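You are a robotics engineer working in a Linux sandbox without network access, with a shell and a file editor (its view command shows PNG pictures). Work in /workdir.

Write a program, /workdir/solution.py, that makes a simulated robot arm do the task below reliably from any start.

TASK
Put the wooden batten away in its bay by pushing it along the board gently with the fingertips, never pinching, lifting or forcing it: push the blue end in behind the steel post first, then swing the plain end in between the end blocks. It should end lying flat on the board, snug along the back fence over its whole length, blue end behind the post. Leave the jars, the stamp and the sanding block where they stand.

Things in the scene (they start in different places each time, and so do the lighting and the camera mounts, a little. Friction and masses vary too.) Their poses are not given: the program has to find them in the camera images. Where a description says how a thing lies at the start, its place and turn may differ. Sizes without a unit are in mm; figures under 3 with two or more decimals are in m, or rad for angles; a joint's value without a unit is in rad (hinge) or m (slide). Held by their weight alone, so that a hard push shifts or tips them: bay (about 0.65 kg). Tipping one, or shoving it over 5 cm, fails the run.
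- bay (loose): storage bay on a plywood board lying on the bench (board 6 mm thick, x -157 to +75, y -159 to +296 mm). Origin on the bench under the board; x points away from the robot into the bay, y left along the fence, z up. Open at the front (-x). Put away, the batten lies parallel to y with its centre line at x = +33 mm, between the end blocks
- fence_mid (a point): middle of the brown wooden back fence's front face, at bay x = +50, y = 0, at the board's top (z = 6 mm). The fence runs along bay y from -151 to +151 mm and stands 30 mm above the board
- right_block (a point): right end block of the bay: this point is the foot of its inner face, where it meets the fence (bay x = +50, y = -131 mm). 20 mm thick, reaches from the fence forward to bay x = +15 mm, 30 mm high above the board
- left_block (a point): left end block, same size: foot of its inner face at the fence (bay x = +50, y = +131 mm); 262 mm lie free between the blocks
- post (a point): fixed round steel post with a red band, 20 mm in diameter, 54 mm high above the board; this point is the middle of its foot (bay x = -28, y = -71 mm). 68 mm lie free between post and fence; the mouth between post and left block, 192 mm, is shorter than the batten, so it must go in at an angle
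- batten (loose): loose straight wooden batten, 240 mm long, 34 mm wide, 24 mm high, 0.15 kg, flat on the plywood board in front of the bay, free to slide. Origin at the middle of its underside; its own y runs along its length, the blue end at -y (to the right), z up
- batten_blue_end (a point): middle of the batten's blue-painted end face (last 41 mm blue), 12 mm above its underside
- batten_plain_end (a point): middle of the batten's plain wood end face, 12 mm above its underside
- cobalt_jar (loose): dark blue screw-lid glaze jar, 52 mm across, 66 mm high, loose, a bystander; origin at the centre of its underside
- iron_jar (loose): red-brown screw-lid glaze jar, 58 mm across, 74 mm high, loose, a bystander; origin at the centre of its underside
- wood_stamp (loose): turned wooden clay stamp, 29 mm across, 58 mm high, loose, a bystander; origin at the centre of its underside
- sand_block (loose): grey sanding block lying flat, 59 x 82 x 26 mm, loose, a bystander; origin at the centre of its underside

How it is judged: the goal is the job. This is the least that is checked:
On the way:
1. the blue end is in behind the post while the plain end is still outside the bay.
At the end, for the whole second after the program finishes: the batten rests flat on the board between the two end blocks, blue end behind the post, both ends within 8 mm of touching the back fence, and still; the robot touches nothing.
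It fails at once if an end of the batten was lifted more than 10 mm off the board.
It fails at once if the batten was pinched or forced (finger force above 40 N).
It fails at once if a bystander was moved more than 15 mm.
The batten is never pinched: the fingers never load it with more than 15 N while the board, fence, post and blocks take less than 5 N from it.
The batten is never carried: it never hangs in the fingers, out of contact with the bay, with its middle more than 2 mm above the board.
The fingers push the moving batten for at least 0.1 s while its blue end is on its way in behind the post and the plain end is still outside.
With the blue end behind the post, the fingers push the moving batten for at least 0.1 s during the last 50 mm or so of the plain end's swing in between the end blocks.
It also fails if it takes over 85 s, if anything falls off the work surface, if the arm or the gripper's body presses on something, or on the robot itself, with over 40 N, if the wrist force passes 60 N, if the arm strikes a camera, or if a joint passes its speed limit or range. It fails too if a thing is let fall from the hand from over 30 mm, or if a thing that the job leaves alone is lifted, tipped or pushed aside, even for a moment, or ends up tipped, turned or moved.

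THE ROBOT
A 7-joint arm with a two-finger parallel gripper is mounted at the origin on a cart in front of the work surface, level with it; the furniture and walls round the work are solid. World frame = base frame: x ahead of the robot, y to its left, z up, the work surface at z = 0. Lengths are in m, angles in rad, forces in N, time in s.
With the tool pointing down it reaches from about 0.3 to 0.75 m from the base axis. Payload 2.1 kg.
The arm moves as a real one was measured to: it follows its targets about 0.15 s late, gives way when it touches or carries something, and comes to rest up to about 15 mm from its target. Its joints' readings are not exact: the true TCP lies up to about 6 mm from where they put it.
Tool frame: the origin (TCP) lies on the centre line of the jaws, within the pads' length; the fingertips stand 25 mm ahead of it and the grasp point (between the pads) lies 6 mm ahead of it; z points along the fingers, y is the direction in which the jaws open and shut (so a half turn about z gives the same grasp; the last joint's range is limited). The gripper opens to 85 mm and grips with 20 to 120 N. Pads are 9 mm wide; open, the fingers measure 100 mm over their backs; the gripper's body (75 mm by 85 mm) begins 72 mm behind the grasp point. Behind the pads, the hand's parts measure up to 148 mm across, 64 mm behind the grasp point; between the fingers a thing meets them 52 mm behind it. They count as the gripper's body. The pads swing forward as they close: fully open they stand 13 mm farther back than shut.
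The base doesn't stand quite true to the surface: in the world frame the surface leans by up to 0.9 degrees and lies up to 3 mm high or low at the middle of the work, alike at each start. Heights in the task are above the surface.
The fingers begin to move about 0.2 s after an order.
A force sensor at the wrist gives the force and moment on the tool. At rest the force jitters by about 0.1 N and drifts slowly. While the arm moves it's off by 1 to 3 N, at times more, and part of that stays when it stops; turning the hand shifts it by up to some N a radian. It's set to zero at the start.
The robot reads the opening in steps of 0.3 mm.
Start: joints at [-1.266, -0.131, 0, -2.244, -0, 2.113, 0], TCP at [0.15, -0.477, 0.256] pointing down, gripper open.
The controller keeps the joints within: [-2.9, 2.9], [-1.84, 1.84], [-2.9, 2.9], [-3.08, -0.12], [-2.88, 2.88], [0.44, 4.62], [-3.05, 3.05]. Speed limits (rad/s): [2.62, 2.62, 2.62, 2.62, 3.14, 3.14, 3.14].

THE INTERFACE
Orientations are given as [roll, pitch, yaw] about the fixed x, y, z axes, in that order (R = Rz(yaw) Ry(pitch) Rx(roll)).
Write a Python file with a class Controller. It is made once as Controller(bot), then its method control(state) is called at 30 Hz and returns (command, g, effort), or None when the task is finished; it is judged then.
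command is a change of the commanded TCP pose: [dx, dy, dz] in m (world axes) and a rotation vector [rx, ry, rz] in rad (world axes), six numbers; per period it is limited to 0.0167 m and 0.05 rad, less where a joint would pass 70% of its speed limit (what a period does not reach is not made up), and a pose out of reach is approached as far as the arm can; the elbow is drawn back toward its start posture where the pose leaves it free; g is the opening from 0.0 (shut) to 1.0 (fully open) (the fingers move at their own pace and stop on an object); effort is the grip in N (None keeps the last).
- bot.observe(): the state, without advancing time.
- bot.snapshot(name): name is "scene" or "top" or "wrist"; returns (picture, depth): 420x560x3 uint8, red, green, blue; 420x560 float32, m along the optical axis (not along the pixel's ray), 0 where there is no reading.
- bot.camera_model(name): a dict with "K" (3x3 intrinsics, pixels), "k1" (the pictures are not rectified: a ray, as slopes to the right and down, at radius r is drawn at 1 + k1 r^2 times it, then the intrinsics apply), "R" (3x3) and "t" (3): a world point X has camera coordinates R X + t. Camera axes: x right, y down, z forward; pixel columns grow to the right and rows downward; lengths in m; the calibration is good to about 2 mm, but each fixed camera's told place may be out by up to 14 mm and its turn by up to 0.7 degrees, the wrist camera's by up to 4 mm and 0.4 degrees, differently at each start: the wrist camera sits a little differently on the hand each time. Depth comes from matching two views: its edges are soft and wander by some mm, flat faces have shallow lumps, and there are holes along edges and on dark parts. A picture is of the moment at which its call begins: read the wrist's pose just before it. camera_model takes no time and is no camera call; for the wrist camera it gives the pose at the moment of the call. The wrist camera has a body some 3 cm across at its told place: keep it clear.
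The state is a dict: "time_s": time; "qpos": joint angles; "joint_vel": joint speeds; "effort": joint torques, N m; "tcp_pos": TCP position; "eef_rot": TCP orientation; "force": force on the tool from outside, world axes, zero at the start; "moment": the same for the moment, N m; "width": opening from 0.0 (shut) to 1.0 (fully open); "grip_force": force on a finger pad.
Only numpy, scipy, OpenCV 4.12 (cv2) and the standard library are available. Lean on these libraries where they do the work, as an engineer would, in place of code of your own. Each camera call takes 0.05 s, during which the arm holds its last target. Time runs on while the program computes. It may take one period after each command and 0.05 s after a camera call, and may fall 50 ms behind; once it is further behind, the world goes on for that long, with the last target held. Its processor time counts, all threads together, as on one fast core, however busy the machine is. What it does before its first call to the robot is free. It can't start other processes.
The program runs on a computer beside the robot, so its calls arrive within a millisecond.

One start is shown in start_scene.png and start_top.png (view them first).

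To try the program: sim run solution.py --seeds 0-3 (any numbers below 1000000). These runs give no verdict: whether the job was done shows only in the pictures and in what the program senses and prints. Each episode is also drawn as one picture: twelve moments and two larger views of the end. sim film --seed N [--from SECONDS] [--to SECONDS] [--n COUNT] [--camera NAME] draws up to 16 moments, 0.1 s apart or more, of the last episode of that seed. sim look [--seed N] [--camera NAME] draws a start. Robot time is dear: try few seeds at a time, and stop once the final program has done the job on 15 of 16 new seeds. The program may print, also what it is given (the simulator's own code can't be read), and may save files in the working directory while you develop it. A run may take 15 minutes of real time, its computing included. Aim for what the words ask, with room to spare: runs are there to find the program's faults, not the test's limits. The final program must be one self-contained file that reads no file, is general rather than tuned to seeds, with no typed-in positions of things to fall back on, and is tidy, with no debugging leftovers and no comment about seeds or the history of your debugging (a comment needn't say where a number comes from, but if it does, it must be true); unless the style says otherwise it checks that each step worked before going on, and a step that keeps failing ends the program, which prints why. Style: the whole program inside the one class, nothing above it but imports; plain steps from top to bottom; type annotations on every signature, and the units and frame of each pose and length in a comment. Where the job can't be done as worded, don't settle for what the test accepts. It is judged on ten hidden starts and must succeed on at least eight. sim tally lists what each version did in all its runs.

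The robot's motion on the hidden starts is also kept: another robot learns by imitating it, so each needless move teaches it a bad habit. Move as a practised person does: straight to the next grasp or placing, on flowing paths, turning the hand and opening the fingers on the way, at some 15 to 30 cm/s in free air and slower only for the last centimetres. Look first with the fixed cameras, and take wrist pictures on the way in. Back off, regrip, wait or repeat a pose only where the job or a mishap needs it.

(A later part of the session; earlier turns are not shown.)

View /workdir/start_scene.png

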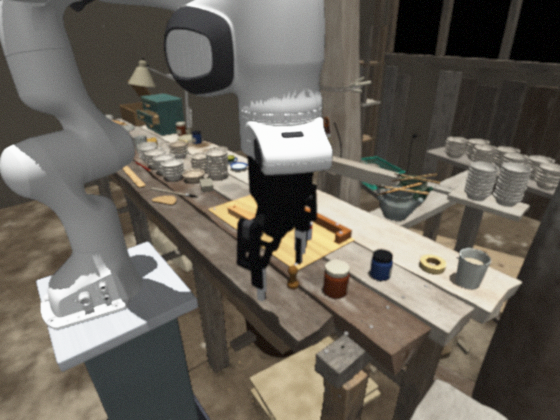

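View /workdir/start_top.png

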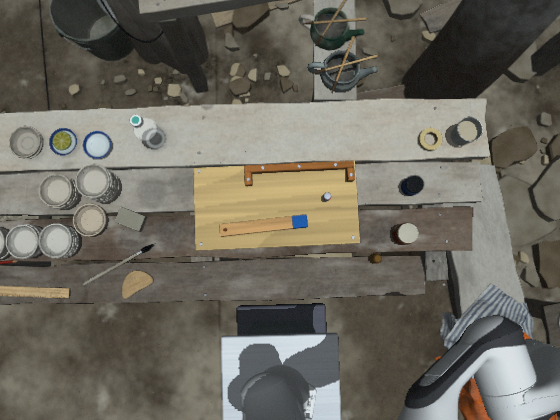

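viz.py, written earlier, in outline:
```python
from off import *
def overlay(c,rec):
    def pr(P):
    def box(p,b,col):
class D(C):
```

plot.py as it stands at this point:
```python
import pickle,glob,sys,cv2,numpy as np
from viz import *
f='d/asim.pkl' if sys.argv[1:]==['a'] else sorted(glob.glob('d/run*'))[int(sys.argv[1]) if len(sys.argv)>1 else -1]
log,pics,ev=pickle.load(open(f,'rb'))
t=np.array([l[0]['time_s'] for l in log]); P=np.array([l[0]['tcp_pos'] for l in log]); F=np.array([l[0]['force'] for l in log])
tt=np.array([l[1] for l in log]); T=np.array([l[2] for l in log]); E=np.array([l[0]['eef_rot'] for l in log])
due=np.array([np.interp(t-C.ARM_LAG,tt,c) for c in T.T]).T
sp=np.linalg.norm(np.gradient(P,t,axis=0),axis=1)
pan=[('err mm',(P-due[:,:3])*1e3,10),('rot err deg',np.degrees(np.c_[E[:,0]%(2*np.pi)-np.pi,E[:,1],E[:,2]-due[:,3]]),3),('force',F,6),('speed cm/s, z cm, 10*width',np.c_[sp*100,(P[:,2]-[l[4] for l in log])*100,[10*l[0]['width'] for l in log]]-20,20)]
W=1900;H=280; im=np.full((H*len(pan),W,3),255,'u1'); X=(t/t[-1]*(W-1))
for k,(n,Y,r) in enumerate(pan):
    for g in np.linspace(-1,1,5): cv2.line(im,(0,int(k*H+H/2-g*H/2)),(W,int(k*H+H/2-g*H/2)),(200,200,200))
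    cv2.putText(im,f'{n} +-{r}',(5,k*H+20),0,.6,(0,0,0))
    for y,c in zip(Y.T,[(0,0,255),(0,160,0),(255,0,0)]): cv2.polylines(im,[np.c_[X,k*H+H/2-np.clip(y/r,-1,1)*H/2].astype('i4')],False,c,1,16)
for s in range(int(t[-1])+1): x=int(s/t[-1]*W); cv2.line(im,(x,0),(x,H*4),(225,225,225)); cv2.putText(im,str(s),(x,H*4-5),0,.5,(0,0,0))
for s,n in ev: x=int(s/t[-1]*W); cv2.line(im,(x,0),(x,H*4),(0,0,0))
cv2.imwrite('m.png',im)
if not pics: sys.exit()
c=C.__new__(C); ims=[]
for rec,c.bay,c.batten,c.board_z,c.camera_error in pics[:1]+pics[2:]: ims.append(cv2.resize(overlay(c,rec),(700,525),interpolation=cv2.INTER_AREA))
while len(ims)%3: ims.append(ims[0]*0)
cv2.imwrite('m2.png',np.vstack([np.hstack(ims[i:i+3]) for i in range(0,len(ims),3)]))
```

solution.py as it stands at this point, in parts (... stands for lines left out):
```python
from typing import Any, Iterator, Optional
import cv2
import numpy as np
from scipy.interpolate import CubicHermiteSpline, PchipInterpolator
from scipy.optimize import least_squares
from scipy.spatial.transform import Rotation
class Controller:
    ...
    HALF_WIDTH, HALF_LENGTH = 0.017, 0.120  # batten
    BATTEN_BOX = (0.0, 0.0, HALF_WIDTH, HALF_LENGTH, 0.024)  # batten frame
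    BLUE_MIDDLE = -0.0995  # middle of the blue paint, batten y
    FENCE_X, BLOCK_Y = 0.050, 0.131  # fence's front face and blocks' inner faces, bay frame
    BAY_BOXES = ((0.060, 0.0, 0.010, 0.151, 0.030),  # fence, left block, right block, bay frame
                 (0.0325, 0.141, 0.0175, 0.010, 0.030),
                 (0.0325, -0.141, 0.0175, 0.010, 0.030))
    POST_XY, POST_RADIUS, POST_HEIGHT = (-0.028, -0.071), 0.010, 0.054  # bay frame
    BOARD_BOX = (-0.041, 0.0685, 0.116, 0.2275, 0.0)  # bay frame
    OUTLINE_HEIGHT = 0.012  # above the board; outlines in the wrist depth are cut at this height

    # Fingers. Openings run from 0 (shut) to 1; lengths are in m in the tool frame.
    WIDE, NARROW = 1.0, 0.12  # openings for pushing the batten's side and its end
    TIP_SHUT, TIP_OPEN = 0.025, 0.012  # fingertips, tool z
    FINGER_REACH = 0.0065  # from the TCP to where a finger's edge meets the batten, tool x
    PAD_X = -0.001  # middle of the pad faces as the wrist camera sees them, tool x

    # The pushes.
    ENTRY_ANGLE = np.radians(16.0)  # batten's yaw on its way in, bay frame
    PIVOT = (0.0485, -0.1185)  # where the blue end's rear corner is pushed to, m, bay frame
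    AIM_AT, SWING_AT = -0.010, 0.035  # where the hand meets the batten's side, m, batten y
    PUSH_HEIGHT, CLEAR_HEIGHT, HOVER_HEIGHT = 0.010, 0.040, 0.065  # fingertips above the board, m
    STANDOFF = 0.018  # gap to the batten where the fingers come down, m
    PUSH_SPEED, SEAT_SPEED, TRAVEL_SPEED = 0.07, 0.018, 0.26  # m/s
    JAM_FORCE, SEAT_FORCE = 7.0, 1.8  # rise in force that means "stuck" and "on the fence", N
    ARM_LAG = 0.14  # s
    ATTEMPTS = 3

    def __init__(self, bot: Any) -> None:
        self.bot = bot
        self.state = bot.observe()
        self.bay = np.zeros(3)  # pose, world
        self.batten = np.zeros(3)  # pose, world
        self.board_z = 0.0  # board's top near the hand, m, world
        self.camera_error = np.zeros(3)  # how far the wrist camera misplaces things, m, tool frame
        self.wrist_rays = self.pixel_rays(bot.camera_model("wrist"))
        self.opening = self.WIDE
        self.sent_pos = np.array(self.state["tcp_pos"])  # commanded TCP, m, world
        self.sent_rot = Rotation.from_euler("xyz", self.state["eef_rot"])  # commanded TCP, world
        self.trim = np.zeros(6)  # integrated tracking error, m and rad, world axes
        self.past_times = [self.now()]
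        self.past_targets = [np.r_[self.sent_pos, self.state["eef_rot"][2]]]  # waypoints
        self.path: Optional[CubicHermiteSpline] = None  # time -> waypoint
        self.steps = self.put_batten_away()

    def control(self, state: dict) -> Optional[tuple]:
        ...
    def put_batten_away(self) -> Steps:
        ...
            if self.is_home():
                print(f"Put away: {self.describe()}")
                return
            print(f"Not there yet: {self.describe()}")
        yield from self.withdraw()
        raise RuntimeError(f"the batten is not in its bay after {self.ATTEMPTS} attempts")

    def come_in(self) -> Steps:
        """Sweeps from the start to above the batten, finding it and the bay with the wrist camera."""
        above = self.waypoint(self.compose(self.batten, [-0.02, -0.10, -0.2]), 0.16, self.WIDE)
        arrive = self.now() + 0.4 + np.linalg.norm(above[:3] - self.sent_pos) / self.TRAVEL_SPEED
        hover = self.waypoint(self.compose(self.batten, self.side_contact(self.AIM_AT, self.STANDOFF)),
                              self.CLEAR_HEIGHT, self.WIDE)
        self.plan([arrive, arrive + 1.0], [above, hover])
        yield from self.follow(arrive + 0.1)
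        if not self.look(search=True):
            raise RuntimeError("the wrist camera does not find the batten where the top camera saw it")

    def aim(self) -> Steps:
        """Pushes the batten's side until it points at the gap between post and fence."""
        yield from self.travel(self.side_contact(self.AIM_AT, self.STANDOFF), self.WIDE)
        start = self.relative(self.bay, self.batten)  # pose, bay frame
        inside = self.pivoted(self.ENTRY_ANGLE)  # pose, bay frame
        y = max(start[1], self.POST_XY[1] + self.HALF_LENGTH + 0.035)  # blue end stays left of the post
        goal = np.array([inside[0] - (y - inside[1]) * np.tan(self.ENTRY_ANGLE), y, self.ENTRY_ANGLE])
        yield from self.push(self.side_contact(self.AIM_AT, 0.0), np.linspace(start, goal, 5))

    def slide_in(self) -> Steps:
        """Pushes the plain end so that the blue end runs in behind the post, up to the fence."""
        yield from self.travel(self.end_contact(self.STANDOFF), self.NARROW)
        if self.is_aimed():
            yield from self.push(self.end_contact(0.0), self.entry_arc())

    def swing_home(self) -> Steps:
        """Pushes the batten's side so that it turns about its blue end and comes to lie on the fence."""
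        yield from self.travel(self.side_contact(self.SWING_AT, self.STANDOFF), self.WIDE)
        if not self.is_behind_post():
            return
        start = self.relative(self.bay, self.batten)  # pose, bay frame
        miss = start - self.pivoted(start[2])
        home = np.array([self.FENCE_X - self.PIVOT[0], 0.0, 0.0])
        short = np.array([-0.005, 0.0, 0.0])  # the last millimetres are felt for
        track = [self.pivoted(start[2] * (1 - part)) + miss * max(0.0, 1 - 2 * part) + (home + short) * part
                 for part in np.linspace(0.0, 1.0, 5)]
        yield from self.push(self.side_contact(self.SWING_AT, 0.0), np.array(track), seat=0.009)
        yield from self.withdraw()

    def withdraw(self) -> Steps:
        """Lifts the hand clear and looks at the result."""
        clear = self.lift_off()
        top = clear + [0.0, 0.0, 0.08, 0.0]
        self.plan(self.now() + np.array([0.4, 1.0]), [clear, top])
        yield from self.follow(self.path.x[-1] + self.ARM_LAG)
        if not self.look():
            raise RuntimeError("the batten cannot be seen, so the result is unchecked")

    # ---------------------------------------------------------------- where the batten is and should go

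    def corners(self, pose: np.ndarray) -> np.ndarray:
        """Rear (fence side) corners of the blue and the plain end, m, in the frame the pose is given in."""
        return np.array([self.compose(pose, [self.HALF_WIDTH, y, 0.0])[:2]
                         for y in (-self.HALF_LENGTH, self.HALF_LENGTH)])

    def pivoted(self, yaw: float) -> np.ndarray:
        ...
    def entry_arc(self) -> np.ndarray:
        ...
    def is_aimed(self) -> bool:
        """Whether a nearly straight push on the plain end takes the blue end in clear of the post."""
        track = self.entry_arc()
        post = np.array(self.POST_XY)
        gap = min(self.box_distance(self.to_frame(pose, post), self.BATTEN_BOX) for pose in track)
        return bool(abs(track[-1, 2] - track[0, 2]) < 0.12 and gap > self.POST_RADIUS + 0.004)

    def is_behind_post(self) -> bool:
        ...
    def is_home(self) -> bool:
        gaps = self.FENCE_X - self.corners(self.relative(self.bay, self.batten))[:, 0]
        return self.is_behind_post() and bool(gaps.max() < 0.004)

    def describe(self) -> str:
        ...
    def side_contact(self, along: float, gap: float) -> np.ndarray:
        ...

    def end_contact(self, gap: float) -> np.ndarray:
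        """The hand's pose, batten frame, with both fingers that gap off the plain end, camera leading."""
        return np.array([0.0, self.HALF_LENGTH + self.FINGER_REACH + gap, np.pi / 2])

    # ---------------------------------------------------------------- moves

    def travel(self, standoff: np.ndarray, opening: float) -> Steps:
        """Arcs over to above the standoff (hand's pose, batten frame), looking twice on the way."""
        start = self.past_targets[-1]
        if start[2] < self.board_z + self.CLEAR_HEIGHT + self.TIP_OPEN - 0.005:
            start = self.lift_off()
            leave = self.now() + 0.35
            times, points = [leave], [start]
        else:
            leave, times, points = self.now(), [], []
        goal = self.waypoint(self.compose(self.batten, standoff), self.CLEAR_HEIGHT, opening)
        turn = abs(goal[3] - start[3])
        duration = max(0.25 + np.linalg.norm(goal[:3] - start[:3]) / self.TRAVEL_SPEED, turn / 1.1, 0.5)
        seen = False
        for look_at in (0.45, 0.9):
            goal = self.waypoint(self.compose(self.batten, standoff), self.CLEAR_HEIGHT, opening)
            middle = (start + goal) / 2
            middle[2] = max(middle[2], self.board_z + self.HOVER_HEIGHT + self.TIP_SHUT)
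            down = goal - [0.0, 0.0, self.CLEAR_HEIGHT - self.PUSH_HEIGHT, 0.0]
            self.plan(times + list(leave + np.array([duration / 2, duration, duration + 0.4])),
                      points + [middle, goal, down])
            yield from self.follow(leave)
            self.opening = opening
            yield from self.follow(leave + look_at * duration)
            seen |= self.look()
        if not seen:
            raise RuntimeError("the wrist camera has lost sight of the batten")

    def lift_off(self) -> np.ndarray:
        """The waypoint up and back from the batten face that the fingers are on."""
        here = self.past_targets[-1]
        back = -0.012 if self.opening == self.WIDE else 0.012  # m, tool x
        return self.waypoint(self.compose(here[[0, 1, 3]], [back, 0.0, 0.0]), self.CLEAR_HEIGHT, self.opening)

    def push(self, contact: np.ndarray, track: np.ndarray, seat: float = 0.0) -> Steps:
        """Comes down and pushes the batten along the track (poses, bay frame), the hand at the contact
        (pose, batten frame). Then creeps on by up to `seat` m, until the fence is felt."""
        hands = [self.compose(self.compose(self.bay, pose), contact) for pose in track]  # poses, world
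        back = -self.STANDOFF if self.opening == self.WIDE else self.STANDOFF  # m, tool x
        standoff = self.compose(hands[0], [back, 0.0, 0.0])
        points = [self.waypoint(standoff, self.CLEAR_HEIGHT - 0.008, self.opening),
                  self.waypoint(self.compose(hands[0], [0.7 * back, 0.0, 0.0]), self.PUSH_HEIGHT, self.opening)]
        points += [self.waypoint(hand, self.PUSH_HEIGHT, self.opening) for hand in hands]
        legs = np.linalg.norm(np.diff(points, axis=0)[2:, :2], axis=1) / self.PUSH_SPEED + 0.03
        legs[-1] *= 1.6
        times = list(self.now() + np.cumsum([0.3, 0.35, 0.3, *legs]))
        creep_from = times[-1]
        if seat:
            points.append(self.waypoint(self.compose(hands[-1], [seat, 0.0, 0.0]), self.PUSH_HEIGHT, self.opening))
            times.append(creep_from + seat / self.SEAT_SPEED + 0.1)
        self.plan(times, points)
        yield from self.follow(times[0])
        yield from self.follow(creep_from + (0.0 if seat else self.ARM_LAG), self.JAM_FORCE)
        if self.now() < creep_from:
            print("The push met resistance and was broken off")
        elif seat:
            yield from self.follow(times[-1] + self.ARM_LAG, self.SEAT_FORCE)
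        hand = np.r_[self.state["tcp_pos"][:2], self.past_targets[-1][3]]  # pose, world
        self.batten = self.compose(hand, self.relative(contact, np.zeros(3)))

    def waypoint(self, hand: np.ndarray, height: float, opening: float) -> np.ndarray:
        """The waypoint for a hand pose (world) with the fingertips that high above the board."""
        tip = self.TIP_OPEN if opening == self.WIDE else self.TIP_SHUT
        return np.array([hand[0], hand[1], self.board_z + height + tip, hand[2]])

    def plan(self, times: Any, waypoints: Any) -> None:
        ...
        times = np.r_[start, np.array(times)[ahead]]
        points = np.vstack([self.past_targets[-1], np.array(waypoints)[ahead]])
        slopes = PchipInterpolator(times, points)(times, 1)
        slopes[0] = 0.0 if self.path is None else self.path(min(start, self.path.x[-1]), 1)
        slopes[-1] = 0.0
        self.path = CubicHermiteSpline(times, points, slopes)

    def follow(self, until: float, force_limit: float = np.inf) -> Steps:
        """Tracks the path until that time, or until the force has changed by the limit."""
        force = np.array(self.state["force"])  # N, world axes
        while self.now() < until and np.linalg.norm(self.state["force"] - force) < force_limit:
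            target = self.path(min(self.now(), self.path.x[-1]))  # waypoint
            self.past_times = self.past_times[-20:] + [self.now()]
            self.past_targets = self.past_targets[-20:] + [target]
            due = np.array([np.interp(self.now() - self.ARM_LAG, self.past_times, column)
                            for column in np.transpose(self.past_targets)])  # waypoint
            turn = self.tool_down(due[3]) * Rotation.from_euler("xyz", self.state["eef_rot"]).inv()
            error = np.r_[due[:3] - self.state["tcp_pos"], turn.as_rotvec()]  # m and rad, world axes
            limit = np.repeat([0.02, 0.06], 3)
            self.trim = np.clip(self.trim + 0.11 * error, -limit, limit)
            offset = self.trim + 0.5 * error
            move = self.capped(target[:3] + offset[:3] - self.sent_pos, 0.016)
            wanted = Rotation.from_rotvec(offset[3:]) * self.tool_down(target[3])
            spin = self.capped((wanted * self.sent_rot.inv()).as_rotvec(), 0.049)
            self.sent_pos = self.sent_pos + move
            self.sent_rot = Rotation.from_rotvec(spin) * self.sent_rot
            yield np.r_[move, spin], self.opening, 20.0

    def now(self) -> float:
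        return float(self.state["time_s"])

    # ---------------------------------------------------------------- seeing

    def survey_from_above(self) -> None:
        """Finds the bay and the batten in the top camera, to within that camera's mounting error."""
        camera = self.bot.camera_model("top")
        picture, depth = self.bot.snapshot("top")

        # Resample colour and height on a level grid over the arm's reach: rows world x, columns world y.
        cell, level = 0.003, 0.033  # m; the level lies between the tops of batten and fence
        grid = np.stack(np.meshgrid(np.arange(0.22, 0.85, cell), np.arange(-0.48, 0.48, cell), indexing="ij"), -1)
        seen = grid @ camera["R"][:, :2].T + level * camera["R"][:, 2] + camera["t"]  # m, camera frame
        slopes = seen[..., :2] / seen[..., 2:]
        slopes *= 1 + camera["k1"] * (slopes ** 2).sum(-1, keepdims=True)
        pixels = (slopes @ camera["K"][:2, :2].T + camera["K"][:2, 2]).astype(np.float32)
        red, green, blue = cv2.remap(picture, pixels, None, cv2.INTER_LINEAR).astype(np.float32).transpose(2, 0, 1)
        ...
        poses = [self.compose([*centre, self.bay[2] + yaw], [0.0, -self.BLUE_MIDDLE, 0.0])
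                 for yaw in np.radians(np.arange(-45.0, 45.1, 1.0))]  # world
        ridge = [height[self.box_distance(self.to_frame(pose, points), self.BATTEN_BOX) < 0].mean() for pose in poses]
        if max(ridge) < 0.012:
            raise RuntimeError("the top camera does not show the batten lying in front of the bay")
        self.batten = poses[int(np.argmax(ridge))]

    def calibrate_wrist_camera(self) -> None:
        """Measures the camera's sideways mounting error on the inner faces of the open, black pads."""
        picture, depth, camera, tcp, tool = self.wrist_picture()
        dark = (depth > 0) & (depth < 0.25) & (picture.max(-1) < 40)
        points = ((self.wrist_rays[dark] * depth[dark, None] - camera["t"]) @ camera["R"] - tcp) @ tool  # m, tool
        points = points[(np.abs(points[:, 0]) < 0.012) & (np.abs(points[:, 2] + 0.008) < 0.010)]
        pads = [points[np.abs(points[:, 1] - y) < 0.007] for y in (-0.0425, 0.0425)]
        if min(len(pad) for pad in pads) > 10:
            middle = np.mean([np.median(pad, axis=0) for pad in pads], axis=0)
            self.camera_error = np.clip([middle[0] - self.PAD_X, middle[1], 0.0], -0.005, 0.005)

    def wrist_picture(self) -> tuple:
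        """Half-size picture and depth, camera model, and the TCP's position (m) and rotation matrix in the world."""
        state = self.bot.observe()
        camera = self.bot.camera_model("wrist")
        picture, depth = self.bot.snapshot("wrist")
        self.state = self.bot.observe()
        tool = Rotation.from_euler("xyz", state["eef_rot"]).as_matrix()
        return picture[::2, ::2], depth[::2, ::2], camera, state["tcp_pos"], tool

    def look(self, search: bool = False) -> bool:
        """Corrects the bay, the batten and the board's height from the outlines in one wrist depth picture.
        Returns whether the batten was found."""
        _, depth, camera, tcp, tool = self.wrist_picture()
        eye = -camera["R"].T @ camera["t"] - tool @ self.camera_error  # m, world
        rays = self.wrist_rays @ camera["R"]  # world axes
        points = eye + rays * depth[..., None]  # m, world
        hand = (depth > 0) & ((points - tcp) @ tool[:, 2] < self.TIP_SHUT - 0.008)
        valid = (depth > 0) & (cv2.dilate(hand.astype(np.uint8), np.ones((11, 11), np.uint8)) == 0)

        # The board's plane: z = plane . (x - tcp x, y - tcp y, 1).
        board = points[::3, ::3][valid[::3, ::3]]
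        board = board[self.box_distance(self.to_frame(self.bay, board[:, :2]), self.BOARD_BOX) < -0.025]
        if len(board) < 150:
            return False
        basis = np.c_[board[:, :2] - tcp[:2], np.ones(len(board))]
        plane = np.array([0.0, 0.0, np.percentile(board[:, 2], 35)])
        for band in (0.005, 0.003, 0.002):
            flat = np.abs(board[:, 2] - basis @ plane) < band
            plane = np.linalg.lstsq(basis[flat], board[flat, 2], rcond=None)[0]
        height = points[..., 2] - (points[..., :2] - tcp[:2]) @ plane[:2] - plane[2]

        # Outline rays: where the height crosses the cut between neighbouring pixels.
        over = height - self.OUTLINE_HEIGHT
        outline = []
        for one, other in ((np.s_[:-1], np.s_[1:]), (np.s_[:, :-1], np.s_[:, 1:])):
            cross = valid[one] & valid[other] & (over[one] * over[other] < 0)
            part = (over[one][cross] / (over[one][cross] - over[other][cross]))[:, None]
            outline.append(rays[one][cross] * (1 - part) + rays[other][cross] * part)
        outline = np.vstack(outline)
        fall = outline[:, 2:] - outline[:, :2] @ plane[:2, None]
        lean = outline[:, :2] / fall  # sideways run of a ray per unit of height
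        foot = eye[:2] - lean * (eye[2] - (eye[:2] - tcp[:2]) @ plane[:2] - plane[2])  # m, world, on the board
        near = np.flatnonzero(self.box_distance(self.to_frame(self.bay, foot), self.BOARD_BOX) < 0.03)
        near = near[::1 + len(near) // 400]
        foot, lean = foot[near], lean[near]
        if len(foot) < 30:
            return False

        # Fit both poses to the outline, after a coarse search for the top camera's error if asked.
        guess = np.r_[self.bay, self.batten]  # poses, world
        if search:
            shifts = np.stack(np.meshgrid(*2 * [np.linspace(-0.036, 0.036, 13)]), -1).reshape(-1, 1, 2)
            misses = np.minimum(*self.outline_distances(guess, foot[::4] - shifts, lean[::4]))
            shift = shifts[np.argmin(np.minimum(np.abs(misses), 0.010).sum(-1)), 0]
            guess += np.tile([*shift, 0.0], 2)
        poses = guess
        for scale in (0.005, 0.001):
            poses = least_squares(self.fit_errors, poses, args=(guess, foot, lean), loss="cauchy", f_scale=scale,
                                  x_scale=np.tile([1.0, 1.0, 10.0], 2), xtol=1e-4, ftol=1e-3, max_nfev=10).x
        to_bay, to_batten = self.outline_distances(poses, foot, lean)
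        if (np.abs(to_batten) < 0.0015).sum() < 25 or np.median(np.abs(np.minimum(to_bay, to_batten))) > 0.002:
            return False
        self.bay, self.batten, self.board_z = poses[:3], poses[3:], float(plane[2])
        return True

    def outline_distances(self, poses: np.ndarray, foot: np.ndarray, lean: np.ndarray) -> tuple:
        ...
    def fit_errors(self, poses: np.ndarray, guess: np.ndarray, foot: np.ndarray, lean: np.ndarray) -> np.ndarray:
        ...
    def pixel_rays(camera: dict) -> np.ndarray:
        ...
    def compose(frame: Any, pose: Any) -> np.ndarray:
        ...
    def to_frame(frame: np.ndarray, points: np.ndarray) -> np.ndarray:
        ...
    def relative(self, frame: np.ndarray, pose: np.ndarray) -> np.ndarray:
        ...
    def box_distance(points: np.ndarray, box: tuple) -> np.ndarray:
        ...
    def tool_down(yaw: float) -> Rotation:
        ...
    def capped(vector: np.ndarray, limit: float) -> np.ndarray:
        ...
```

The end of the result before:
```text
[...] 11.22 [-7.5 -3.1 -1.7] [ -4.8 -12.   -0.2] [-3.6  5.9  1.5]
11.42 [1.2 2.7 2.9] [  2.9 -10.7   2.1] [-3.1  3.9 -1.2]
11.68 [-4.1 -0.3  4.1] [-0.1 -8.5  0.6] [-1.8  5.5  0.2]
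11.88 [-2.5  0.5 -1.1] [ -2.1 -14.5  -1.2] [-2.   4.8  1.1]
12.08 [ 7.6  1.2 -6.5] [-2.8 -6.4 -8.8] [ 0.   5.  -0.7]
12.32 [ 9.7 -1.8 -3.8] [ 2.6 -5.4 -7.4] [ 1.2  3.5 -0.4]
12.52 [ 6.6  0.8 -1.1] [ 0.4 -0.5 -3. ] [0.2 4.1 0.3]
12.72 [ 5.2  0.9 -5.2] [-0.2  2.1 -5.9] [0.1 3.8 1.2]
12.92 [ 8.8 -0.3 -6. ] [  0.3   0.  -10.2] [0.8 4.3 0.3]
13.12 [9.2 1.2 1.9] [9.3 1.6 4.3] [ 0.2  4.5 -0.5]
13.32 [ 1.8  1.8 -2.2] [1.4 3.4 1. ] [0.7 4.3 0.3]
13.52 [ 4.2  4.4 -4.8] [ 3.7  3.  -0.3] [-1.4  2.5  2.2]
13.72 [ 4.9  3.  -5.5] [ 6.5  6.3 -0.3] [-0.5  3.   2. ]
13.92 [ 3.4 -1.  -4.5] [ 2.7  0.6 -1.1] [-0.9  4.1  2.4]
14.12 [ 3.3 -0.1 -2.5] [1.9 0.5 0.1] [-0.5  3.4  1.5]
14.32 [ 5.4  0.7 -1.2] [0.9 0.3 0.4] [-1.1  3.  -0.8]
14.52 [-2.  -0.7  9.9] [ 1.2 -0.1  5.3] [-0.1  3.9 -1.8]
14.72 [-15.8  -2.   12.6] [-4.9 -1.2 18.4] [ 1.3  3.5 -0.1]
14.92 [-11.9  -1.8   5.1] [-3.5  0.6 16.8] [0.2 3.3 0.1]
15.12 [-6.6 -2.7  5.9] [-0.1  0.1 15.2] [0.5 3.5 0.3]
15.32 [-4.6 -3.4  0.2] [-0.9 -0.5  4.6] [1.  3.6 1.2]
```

```bash
cd /workdir; python3 - <<'E'
s=open('solution.py').read()
def rep(a,b):
    global s
    assert s.count(a)==1,a
    s=s.replace(a,b)
def block(a,b,new):
    global s
    i=s.index(a); j=s.index(b,i); s=s[:i]+new+s[j:]
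block("    FINGER_REACH =","    def __init__",'''    FINGER_REACH = 0.008  # from the TCP to where a finger's edge meets the batten, tool x
    FINGER_EDGE = -0.008  # the fingers' edge on the camera's side, tool x

    # The pushes.
    ENTRY_ANGLE = np.radians(16.0)  # batten's yaw on its way in, bay frame
    PIVOT = (0.049, -0.1185)  # where the blue end's rear corner is pushed to, m, bay frame
    AIM_AT, SWING_AT = -0.010, 0.035  # where the hand meets the batten's side, m, batten y
    PUSH_HEIGHT, CLEAR_HEIGHT, HOVER_HEIGHT = 0.011, 0.042, 0.065  # fingertips above the board, m
    STANDOFF = 0.028  # gap to the batten where the fingers start down, m
    PUSH_SPEED, TRAVEL_SPEED, TURN_SPEED = 0.07, 0.26, 1.0  # m/s, m/s, rad/s
    JAM_FORCE = 6.0  # change in the wrist force at which a push is broken off, N
    ARM_LAG = np.array([0.16, 0.16, 0.16, 0.21])  # of the arm behind each part of a waypoint, s
    ATTEMPTS = 3

''')
block("    def come_in","    # ---------------------------------------------------------------- where",'''    def come_in(self) -> Steps:
        """Sweeps from the start to above the batten, finding it and the bay with the wrist camera."""
        self.past_times = [self.now()]
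        above = self.waypoint(self.compose(self.batten, [-0.03, -0.11, -0.2]), 0.16, self.WIDE)
        hover = self.waypoint(self.compose(self.batten, self.side_contact(self.AIM_AT, self.STANDOFF)),
                              self.CLEAR_HEIGHT, self.WIDE)
        arrive = self.now() + 0.35 + np.linalg.norm(above[:3] - self.sent_pos) / self.TRAVEL_SPEED
        self.plan([arrive, arrive + 0.9], [above, hover])
        yield from self.follow(arrive + 0.05)
        if not self.look(search=True):
            raise RuntimeError("the wrist camera does not find the batten where the top camera saw it")

    def aim(self) -> Steps:
        """Pushes the batten's side until it points at the gap between post and fence."""
        yield from self.travel(self.side_contact(self.AIM_AT, self.STANDOFF), self.WIDE)
        start = self.relative(self.bay, self.batten)  # pose, bay frame
        inside = self.pivoted(self.ENTRY_ANGLE)  # pose, bay frame
        y = max(start[1], self.POST_XY[1] + self.HALF_LENGTH + 0.030)  # the blue end passes left of the post
        if y - start[1] > 0.025:
            raise RuntimeError("the post stands in the way of the blue end")
        goal = np.array([inside[0] - (y - inside[1]) * np.tan(self.ENTRY_ANGLE), y, self.ENTRY_ANGLE])
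        yield from self.push(self.side_contact(self.AIM_AT, 0.0), np.linspace(start, goal, 5))

    def slide_in(self) -> Steps:
        """Pushes the plain end so that the blue end runs in behind the post, up to the fence."""
        yield from self.travel(self.end_contact(self.STANDOFF), self.NARROW)
        if self.is_aimed():
            yield from self.push(self.end_contact(0.0), self.entry_arc())

    def swing_home(self) -> Steps:
        """Pushes the batten's side so that it turns about its blue end and comes to lie on the fence."""
        yield from self.travel(self.side_contact(self.SWING_AT, self.STANDOFF), self.WIDE)
        if not self.is_behind_post():
            return
        start = self.relative(self.bay, self.batten)  # pose, bay frame
        miss = start - self.pivoted(start[2])  # made up over the first half of the swing
        snug = np.array([self.FENCE_X + 0.001 - self.PIVOT[0], 0.0, 0.0])  # the arm gives way to the last mm
        track = [self.pivoted(start[2] * (1 - part)) + miss * max(0.0, 1 - 2 * part) + snug * part
                 for part in np.linspace(0.0, 1.0, 5)]
        yield from self.push(self.side_contact(self.SWING_AT, 0.0), np.array(track))
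        yield from self.withdraw()

    def withdraw(self) -> Steps:
        """Lifts the hand clear and looks at the result."""
        times, points = self.lift_off()
        self.plan([*times, times[-1] + 0.6], [*points, points[-1] + [0.0, 0.0, 0.08, 0.0]])
        yield from self.follow(self.path.x[-1] + self.ARM_LAG[0])
        if not self.look():
            raise RuntimeError("the batten cannot be seen, so the result is unchecked")

''')
rep('''        track = self.entry_arc()
        post = np.array(self.POST_XY)
''','''        track = self.entry_arc()
        post = np.array(self.POST_XY)
        blue = self.corners(track[0])[0]
        if blue[0] > post[0] + 0.040 and blue[1] < post[1]:
            return True
''')
rep("clear of the post.","clear of the post, or it is past it.")
block("    def travel(","    def waypoint(",'''    def travel(self, standoff: np.ndarray, opening: float) -> Steps:
        """Arcs over to above the standoff (hand's pose, batten frame), looking on the way."""
        times, points = self.lift_off()
        leave, start = (times[-1], points[-1]) if times else (self.now(), self.past_targets[-1])
        goal = self.waypoint(self.compose(self.batten, standoff), self.CLEAR_HEIGHT, opening)
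        duration = max(0.25 + np.linalg.norm(goal[:3] - start[:3]) / self.TRAVEL_SPEED,
                       abs(goal[3] - start[3]) / self.TURN_SPEED)
        hop = bool(times) or opening != self.opening  # over the batten, rather than down from above it
        seen = False
        for look_at in (0.5, 0.9) if hop else (0.75,):
            goal = self.waypoint(self.compose(self.batten, standoff), self.CLEAR_HEIGHT, opening)
            parts, way = [1.0, 1.0 + 0.5 / duration], [goal, goal - [0.0, 0.0, 0.02, 0.0]]
            if hop:
                over = [start + share * (goal - start) for share in (0.23, 0.77)]
                for point in over:
                    point[2] = max(point[2], self.board_z + self.HOVER_HEIGHT + self.TIP_SHUT)
                parts, way = [0.3, 0.7, *parts], over + way
            self.plan([*times, *(leave + duration * np.array(parts))], points + way)
            yield from self.follow(leave)
            self.opening = opening
            yield from self.follow(leave + look_at * duration)
            seen |= self.look()
        if not seen:
            raise RuntimeError("the wrist camera has lost sight of the batten")

    def lift_off(self) -> tuple[list, list]:
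        """Times and waypoints that take the fingers back from the batten, then up; none if they are up."""
        here = self.past_targets[-1]
        if here[2] > self.waypoint(here, self.CLEAR_HEIGHT - 0.005, self.opening)[2]:
            return [], []
        return [self.now() + 0.25, self.now() + 0.55], [
            self.waypoint(self.backed_off(here[[0, 1, 3]], gap), height, self.opening)
            for gap, height in ((0.010, self.PUSH_HEIGHT + 0.006), (0.016, self.CLEAR_HEIGHT))]

    def push(self, contact: np.ndarray, track: np.ndarray) -> Steps:
        """Comes down and pushes the batten along the track (poses, bay frame), the hand at the contact
        (pose, batten frame)."""
        hands = [self.compose(self.compose(self.bay, pose), contact) for pose in track]  # poses, world
        points = [self.waypoint(self.backed_off(hands[0], self.STANDOFF), self.CLEAR_HEIGHT - 0.008, self.opening),
                  self.waypoint(self.backed_off(hands[0], 0.6 * self.STANDOFF), self.PUSH_HEIGHT + 0.002, self.opening)]
        points += [self.waypoint(hand, self.PUSH_HEIGHT, self.opening) for hand in hands]
        legs = np.linalg.norm(np.diff(points, axis=0)[2:, :2], axis=1) / self.PUSH_SPEED + 0.02
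        legs[-1] *= 1.7
        times = self.now() + np.cumsum([0.25, 0.4, 0.35, *legs])
        self.plan(times, points)
        yield from self.follow(times[0])
        yield from self.follow(times[-1] + self.ARM_LAG[0], self.JAM_FORCE)
        if self.now() < times[-1]:
            print("A push met resistance and was broken off")
            self.path = None
        if self.now() > times[2] + self.ARM_LAG[0]:
            hand = np.r_[self.state["tcp_pos"][:2], self.past_targets[-1][3]]  # pose, world
            self.batten = self.compose(hand, self.relative(contact, np.zeros(3)))

    def backed_off(self, hand: np.ndarray, gap: float) -> np.ndarray:
        """A hand's pose, world, moved that many m against the direction in which it pushes."""
        return self.compose(hand, [-gap if self.opening == self.WIDE else gap, 0.0, 0.0])

''')
rep('''[np.interp(self.now() - self.ARM_LAG, self.past_times, column)
                            for column in np.transpose(self.past_targets)]''','''[np.interp(self.now() - lag, self.past_times, column)
                            for lag, column in zip(self.ARM_LAG, np.transpose(self.past_targets))]''')
rep('''            self.trim = np.clip(self.trim + 0.11 * error, -limit, limit)
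            offset = self.trim + 0.5 * error
''','''            self.trim = np.clip(self.trim + 0.08 * error, -limit, limit)
            offset = self.trim + 0.15 * error
''')
block("    def calibrate_wrist","    def wrist_picture",'''    def calibrate_wrist_camera(self) -> None:
        """Measures the camera's sideways mounting error from where it sees the open fingers."""
        depth, camera, tcp, tool = self.wrist_depth()
        close = (depth > 0) & (depth < 0.25)
        points = ((self.wrist_rays[close] * depth[close, None] - camera["t"]) @ camera["R"] - tcp) @ tool  # m, tool
        points = points[(np.abs(points[:, 0]) < 0.014) & (np.abs(points[:, 2] + 0.013) < 0.013)]
        right, left = (points[np.abs(points[:, 1] - y) < 0.010] for y in (0.046, -0.046))
        if min(len(right), len(left)) < 50:
            raise RuntimeError("the wrist camera does not show the fingers")
        edge = (np.percentile(right[:, 0], 10) + np.percentile(left[:, 0], 10)) / 2
        middle = (np.percentile(right[:, 1], 15) + np.percentile(left[:, 1], 85)) / 2  # between the pads' faces
        self.camera_error = np.array([edge - self.FINGER_EDGE, middle, 0.0])

''')
rep("def wrist_picture(self)","def wrist_depth(self)")
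rep("Half-size picture and depth,","Half-size depth picture,")
rep('''        picture, depth = self.bot.snapshot("wrist")''','''        _, depth = self.bot.snapshot("wrist")''')
rep("return picture[::2, ::2], depth","return depth")
rep("_, depth, camera, tcp, tool = self.wrist_picture()","depth, camera, tcp, tool = self.wrist_depth()")
open('solution.py','w').write(s)
E
sed -i 's/np.interp(t-C.ARM_LAG,tt,c) for c in T.T/np.interp(t-g,tt,c) for g,c in zip(C.ARM_LAG,T.T)/' plot.py
python3 armsim.py && cat solution.py devtail.py > dev.py && sim run dev.py --seeds 2 && python3 plot.py
```

View /workdir/m.png

View /workdir/m2.png

```text
Put away: blue end -1.0 mm and plain end -1.0 mm off the fence, 1.5 mm off centre
seed 2: ran (17.9 s, 0.32 s of it while the program computed)
  peaks (forces smoothed over 0.04 s; joint_speed as a share of its limit): {'wrist_N': 5.41, 'joint_speed': 0.41}
  printed:
     0.05 top bay(562.0,-57.0,-9.0) rel(-81.5,112.6,-8.0) cpu 0.252
     0.24 cam err [ 2.1 -1.1  0. ]
     2.76 look True bay(555.3,-66.7,-9.2) bat(493.2,57.9,-17.1) rel(-81.3,113.1,-7.9) z 5.5 cpu 0.095
     3.48 look True bay(555.3,-66.7,-9.2) bat(493.0,61.6,-17.1) rel(-82.0,116.7,-7.8) z 6.8 cpu 0.046
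     5.61 pushed goal(-36.1,116.7,16.0) bat(540.5,53.6,6.8) rel(-33.9,116.4,16.0)
     7.03 look True bay(554.7,-66.6,-9.2) bat(543.5,51.9,4.2) rel(-30.1,115.2,13.4) z 8.4 cpu 0.106
     7.62 look True bay(555.1,-59.6,-9.3) bat(543.4,52.9,4.0) rel(-29.6,109.1,13.2) z 10.0 cpu 0.087
    10.93 pushed goal(0.4,-7.5,15.6) bat(554.1,-67.3,6.3) rel(0.3,-7.8,15.6)
    12.34 look True bay(554.5,-61.6,-9.3) bat(547.4,-69.2,5.3) rel(-5.7,-8.6,14.6) z 7.7 cpu 0.087
    12.96 look True bay(555.3,-61.9,-9.3) bat(547.4,-70.0,5.3) rel(-6.4,-9.2,14.6) z 6.5 cpu 0.080
    15.09 pushed goal(34.0,1.5,0.0) bat(588.6,-66.3,-9.3) rel(33.6,1.1,0.0)
    16.48 look True bay(556.0,-61.9,-9.0) bat(590.4,-65.0,-9.3) rel(34.4,2.3,-0.3) z 7.2 cpu 0.070
    Put away: blue end -0.8 mm and plain end -2.0 mm off the fence, 2.3 mm off centre
seed 2 drawn, picture: /workdir/pics/film_3_2.png
1 run
```

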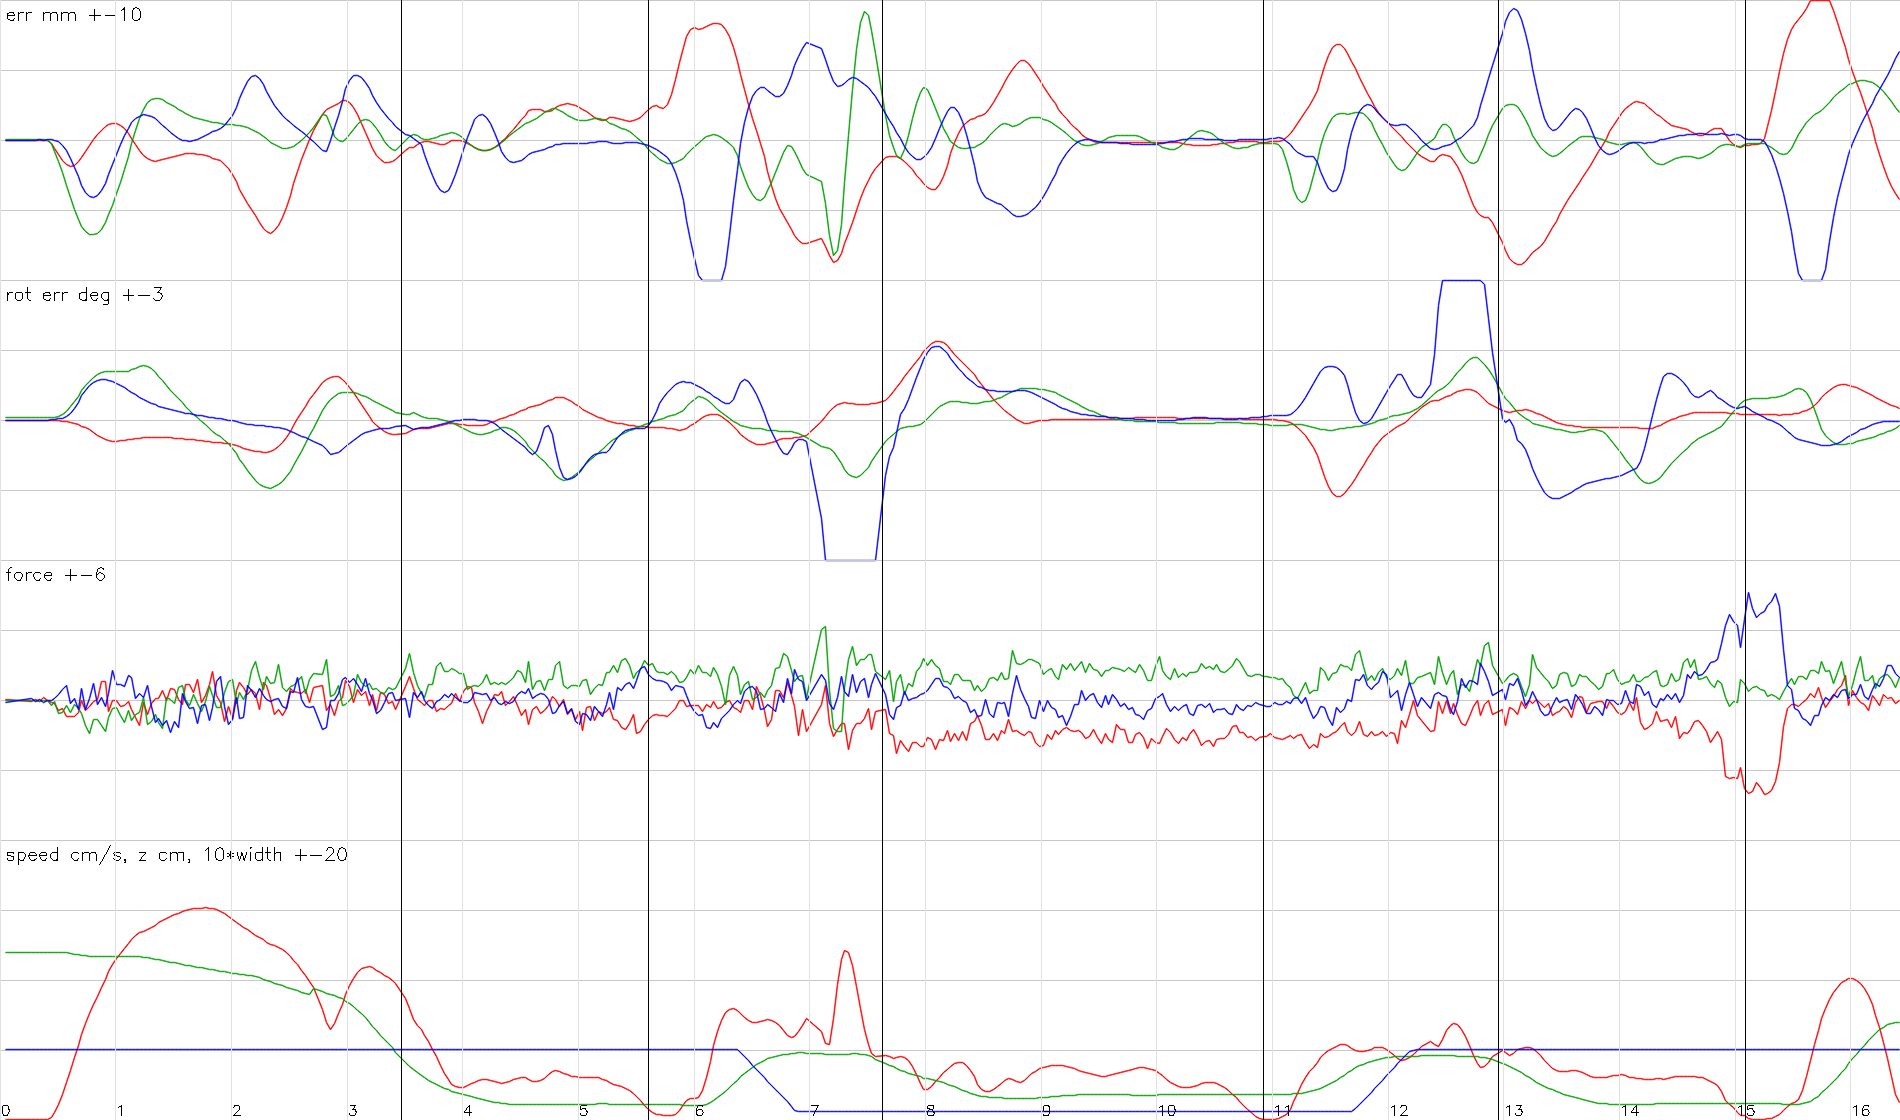

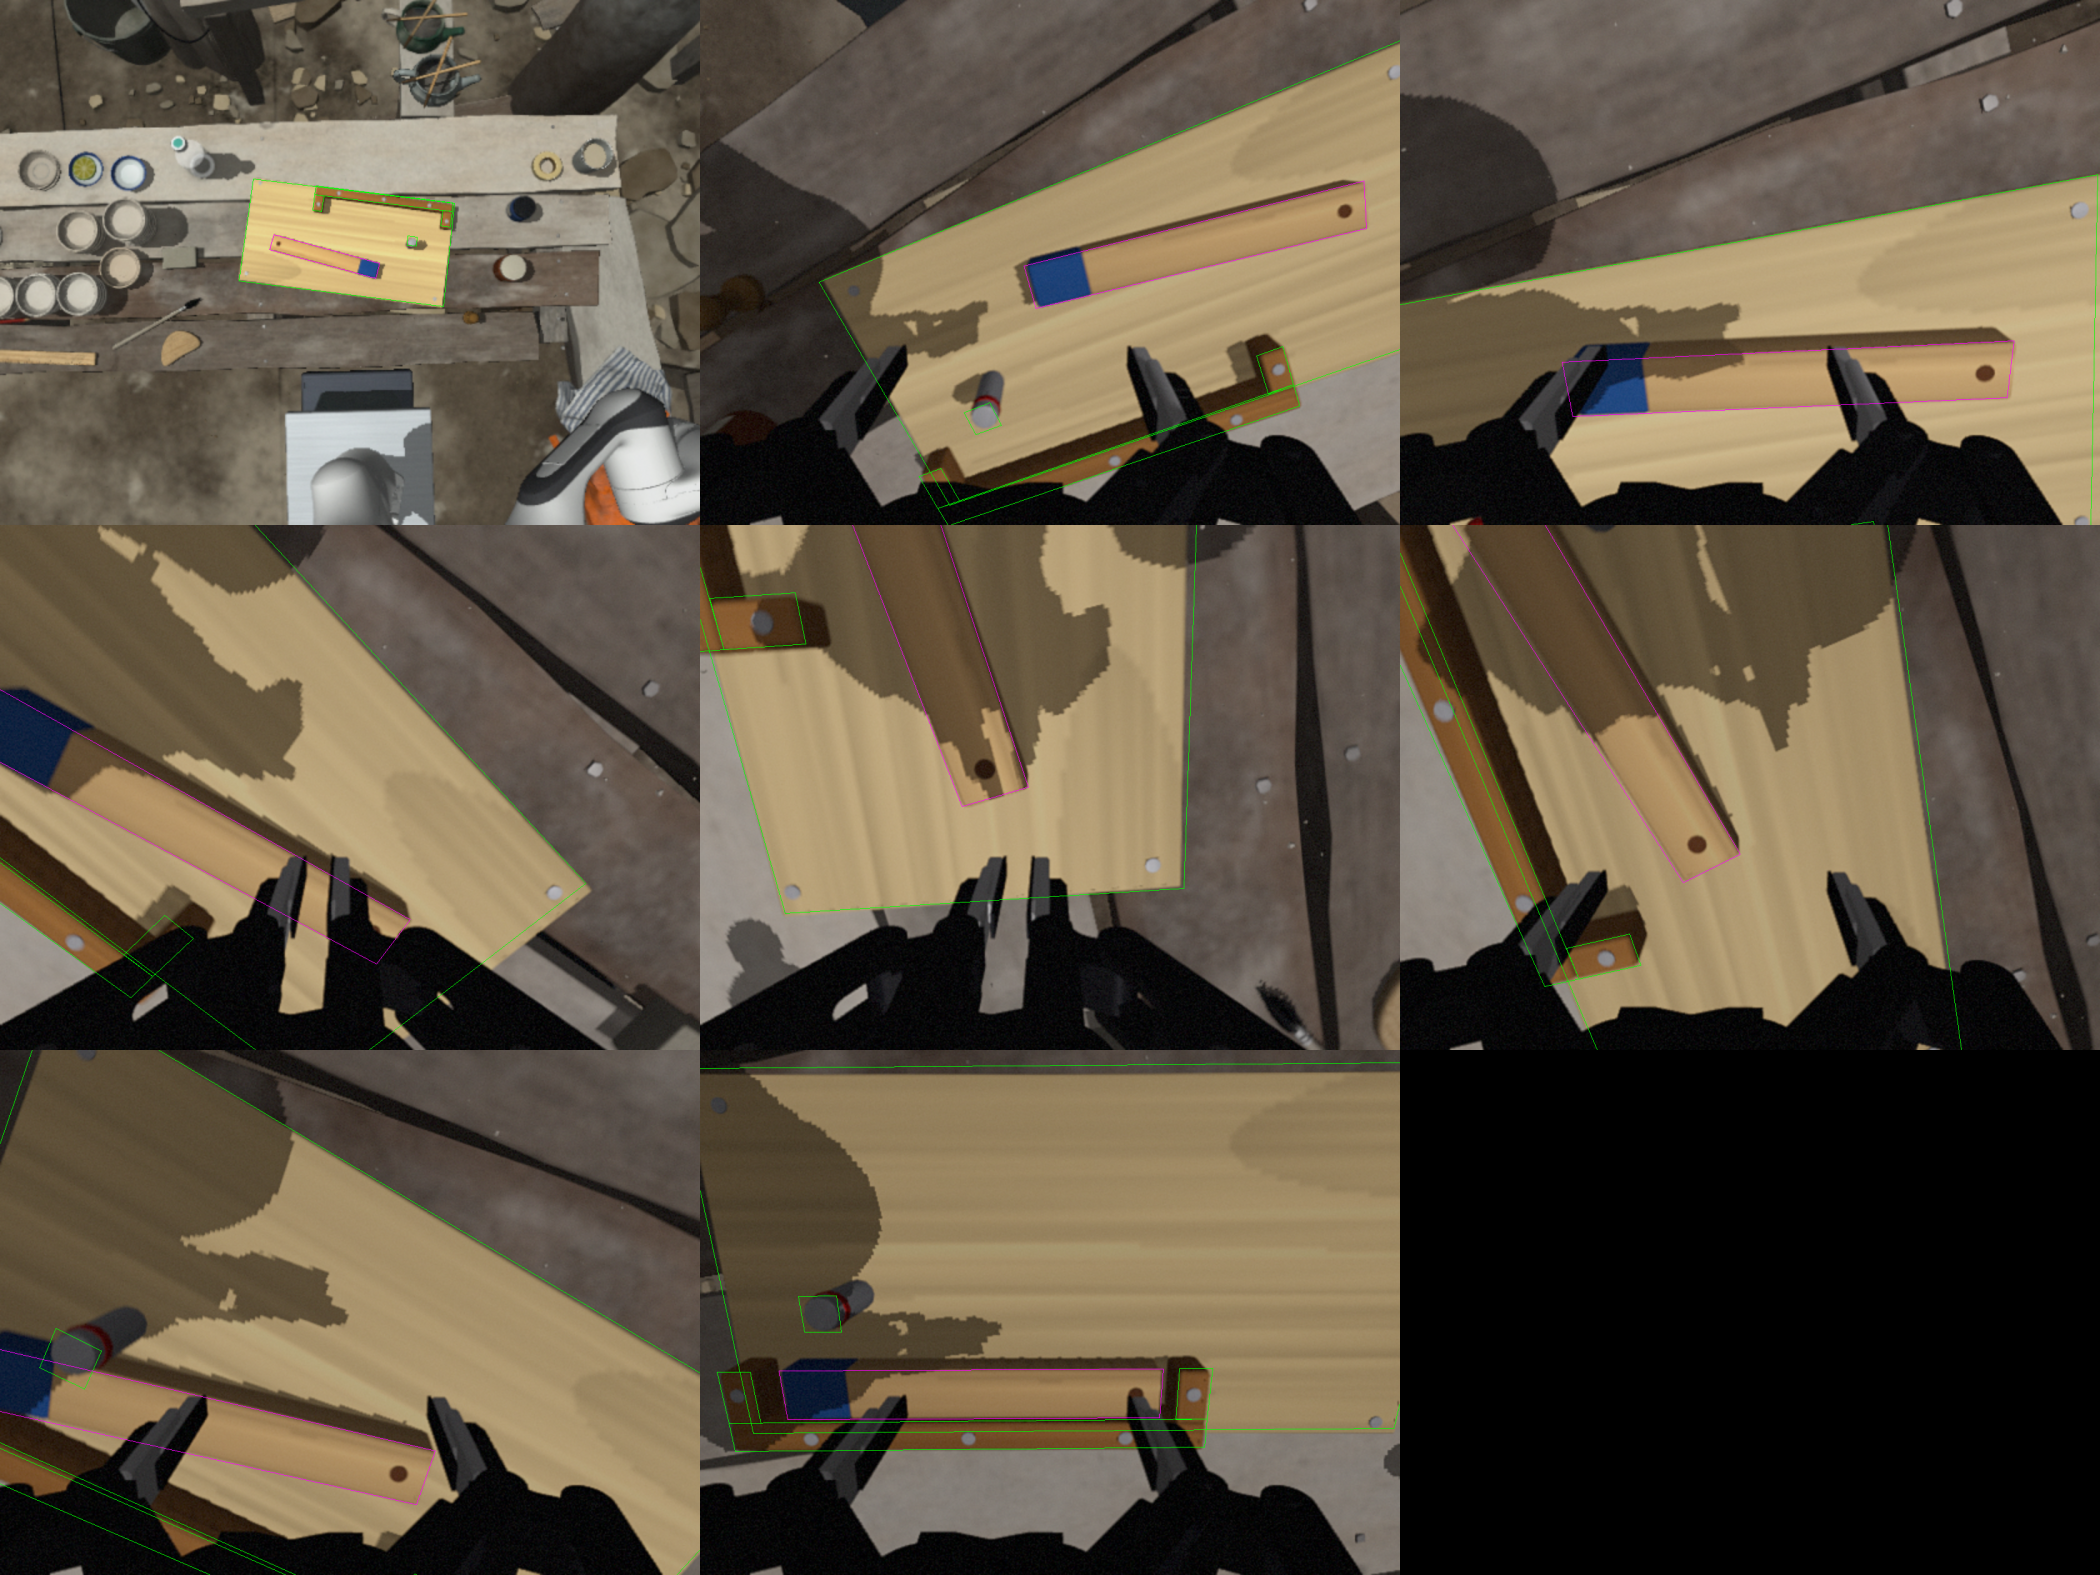

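```bash
cd /workdir; python3 - <<'E'
s=open('solution.py').read()
def rep(a,b):
    global s
    assert s.count(a)==1,a
    s=s.replace(a,b)
def block(a,b,new):
    global s
    i=s.index(a); j=s.index(b,i); s=s[:i]+new+s[j:]
rep("FINGER_REACH = 0.008","FINGER_REACH = 0.009")
rep("AIM_AT, SWING_AT = -0.010","AIM_AT, SWING_AT = -0.025")
rep("    JAM_FORCE = 6.0  # change in the wrist force at which a push is broken off, N\n",
"    JAM_FORCE, TOUCH_FORCE = 6.0, 2.2  # change in wrist force that ends a push: anywhere, in its last mm; N\n")
rep("    ATTEMPTS = 3\n","    SHOULDER_SLACK = 0.006  # how far friction in the shoulder leaves the TCP behind, m\n    ATTEMPTS = 3\n")
rep("        self.past_times = [self.now()]\n        self.past_targets","        self.slack = 0.0  # present allowance for the shoulder's friction, m, outward and down\n        self.past_times = [self.now()]\n        self.past_targets")
rep("gaps.max() < 0.004","gaps.max() < 0.003")
rep('''        yield from self.follow(times[-1] + self.ARM_LAG[0], self.JAM_FORCE)
        if self.now() < times[-1]:
            print("A push met resistance and was broken off")
            self.path = None
''','''        yield from self.follow(times[-1] - 0.1, self.JAM_FORCE)
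        if self.now() < times[-1] - 0.1:
            print("A push met resistance and was broken off")
        else:
            yield from self.follow(times[-1] + self.ARM_LAG[0], self.TOUCH_FORCE)
        self.path = None
''')
block("    def follow(","    def now(",'''    def follow(self, until: float, force_limit: float = np.inf) -> Steps:
        """Tracks the path until that time, or until the wrist force has changed by the limit."""
        force = np.array(self.state["force"])  # N, world axes
        while self.now() < until and np.linalg.norm(self.state["force"] - force) < force_limit:
            target = self.path(min(self.now(), self.path.x[-1]))  # waypoint
            self.past_times = self.past_times[-20:] + [self.now()]
            self.past_targets = self.past_targets[-20:] + [target]

            # Feedback on the distance from where the lagging arm is due now.
            due = self.target_before(self.ARM_LAG)
            turn = self.tool_down(due[3]) * Rotation.from_euler("xyz", self.state["eef_rot"]).inv()
            error = np.r_[due[:3] - self.state["tcp_pos"], turn.as_rotvec()]  # m and rad, world axes
            limit = np.repeat([0.02, 0.06], 3)
            self.trim = np.clip(self.trim + 0.08 * error, -limit, limit)
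            offset = self.trim + 0.15 * error

            # The shoulder moves the TCP outward and down; take up its friction whenever it reverses.
            shoulder = np.r_[target[:2] / np.linalg.norm(target[:2]), -1.0] / np.sqrt(2)  # world axes
            advance = shoulder @ (self.target_before(0.07) - self.target_before(0.10))[:3]  # m
            self.slack = float(np.clip(self.slack + 4 * advance, -self.SHOULDER_SLACK, self.SHOULDER_SLACK))

            move = self.capped(target[:3] + offset[:3] + self.slack * shoulder - self.sent_pos, 0.016)
            wanted = Rotation.from_rotvec(offset[3:]) * self.tool_down(target[3])
            spin = self.capped((wanted * self.sent_rot.inv()).as_rotvec(), 0.049)
            self.sent_pos = self.sent_pos + move
            self.sent_rot = Rotation.from_rotvec(spin) * self.sent_rot
            yield np.r_[move, spin], self.opening, 20.0

    def target_before(self, delay: Any) -> np.ndarray:
        """The waypoint that was aimed at that many s ago (one delay, or one for each of its parts)."""
        return np.array([np.interp(time, self.past_times, column)
                         for time, column in zip(self.now() - delay * np.ones(4), np.transpose(self.past_targets))])

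''')
rep("        self.state = self.bot.observe()\n        tool","        self.state = self.bot.observe()\n        tool")
open('solution.py','w').write(s)
E
cat > prof.py <<'E'
from viz import *
import cProfile,pstats
log,pics,ev=pickle.load(open(sorted(glob.glob('d/run*'))[-1],'rb'))
b=Bot(0); b.cur={'wrist':pics[1][0]}; c=C(b); p=cProfile.Profile()
for k in range(2):
  for i,(rec,c.bay,c.batten,c.board_z,c.camera_error) in enumerate(pics[2:]):
    b.cur['wrist']=rec; c.batten=c.batten+[.004,.002,.03]; t=time.perf_counter()
    r=p.runcall(c.look,i==0) if k else c.look(i==0); print(r,round(time.perf_counter()-t,3),(c.batten-pics[2+i][2])*1e3,(c.bay-pics[2+i][1])*1e3) if not k else 0
pstats.Stats(p).sort_stats('cumtime').print_stats(14)
E
OMP_NUM_THREADS=1 OPENBLAS_NUM_THREADS=1 python3 prof.py | cut -c1-170
```

```text
True 0.08 [0.0153 0.0402 0.0873] [-0.0416  0.1125 -1.5678]
True 0.046 [0.0095 0.0274 0.0426] [0. 0. 0.]
True 0.047 [-0.109   2.8079 -1.6913] [-0.0475  0.0078 -0.5167]
True 0.042 [0.0372 0.0255 0.5832] [-0.0581  0.0993 -0.5843]
True 0.045 [-0.0096  0.0029 -0.0522] [-0.0168 -0.0844 -0.1739]
True 0.041 [-0.0068  0.0334  0.0229] [ 0.0698 -0.042  -0.9143]
True 0.043 [0.0237 0.0553 0.2133] [-0.0567 -0.0353  2.0788]
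         63246 function calls (63182 primitive calls) in 0.381 seconds

   Ordered by: cumulative time
   List reduced from 264 to 14 due to restriction <14>

   ncalls  tottime  percall  cumtime  percall filename:lineno(function)
        7    0.067    0.010    0.380    0.054 /workdir/solution.py:393(look)
      457    0.006    0.000    0.201    0.000 /workdir/solution.py:460(fit_errors)
      465    0.020    0.000    0.181    0.000 /workdir/solution.py:449(outline_distances)
```

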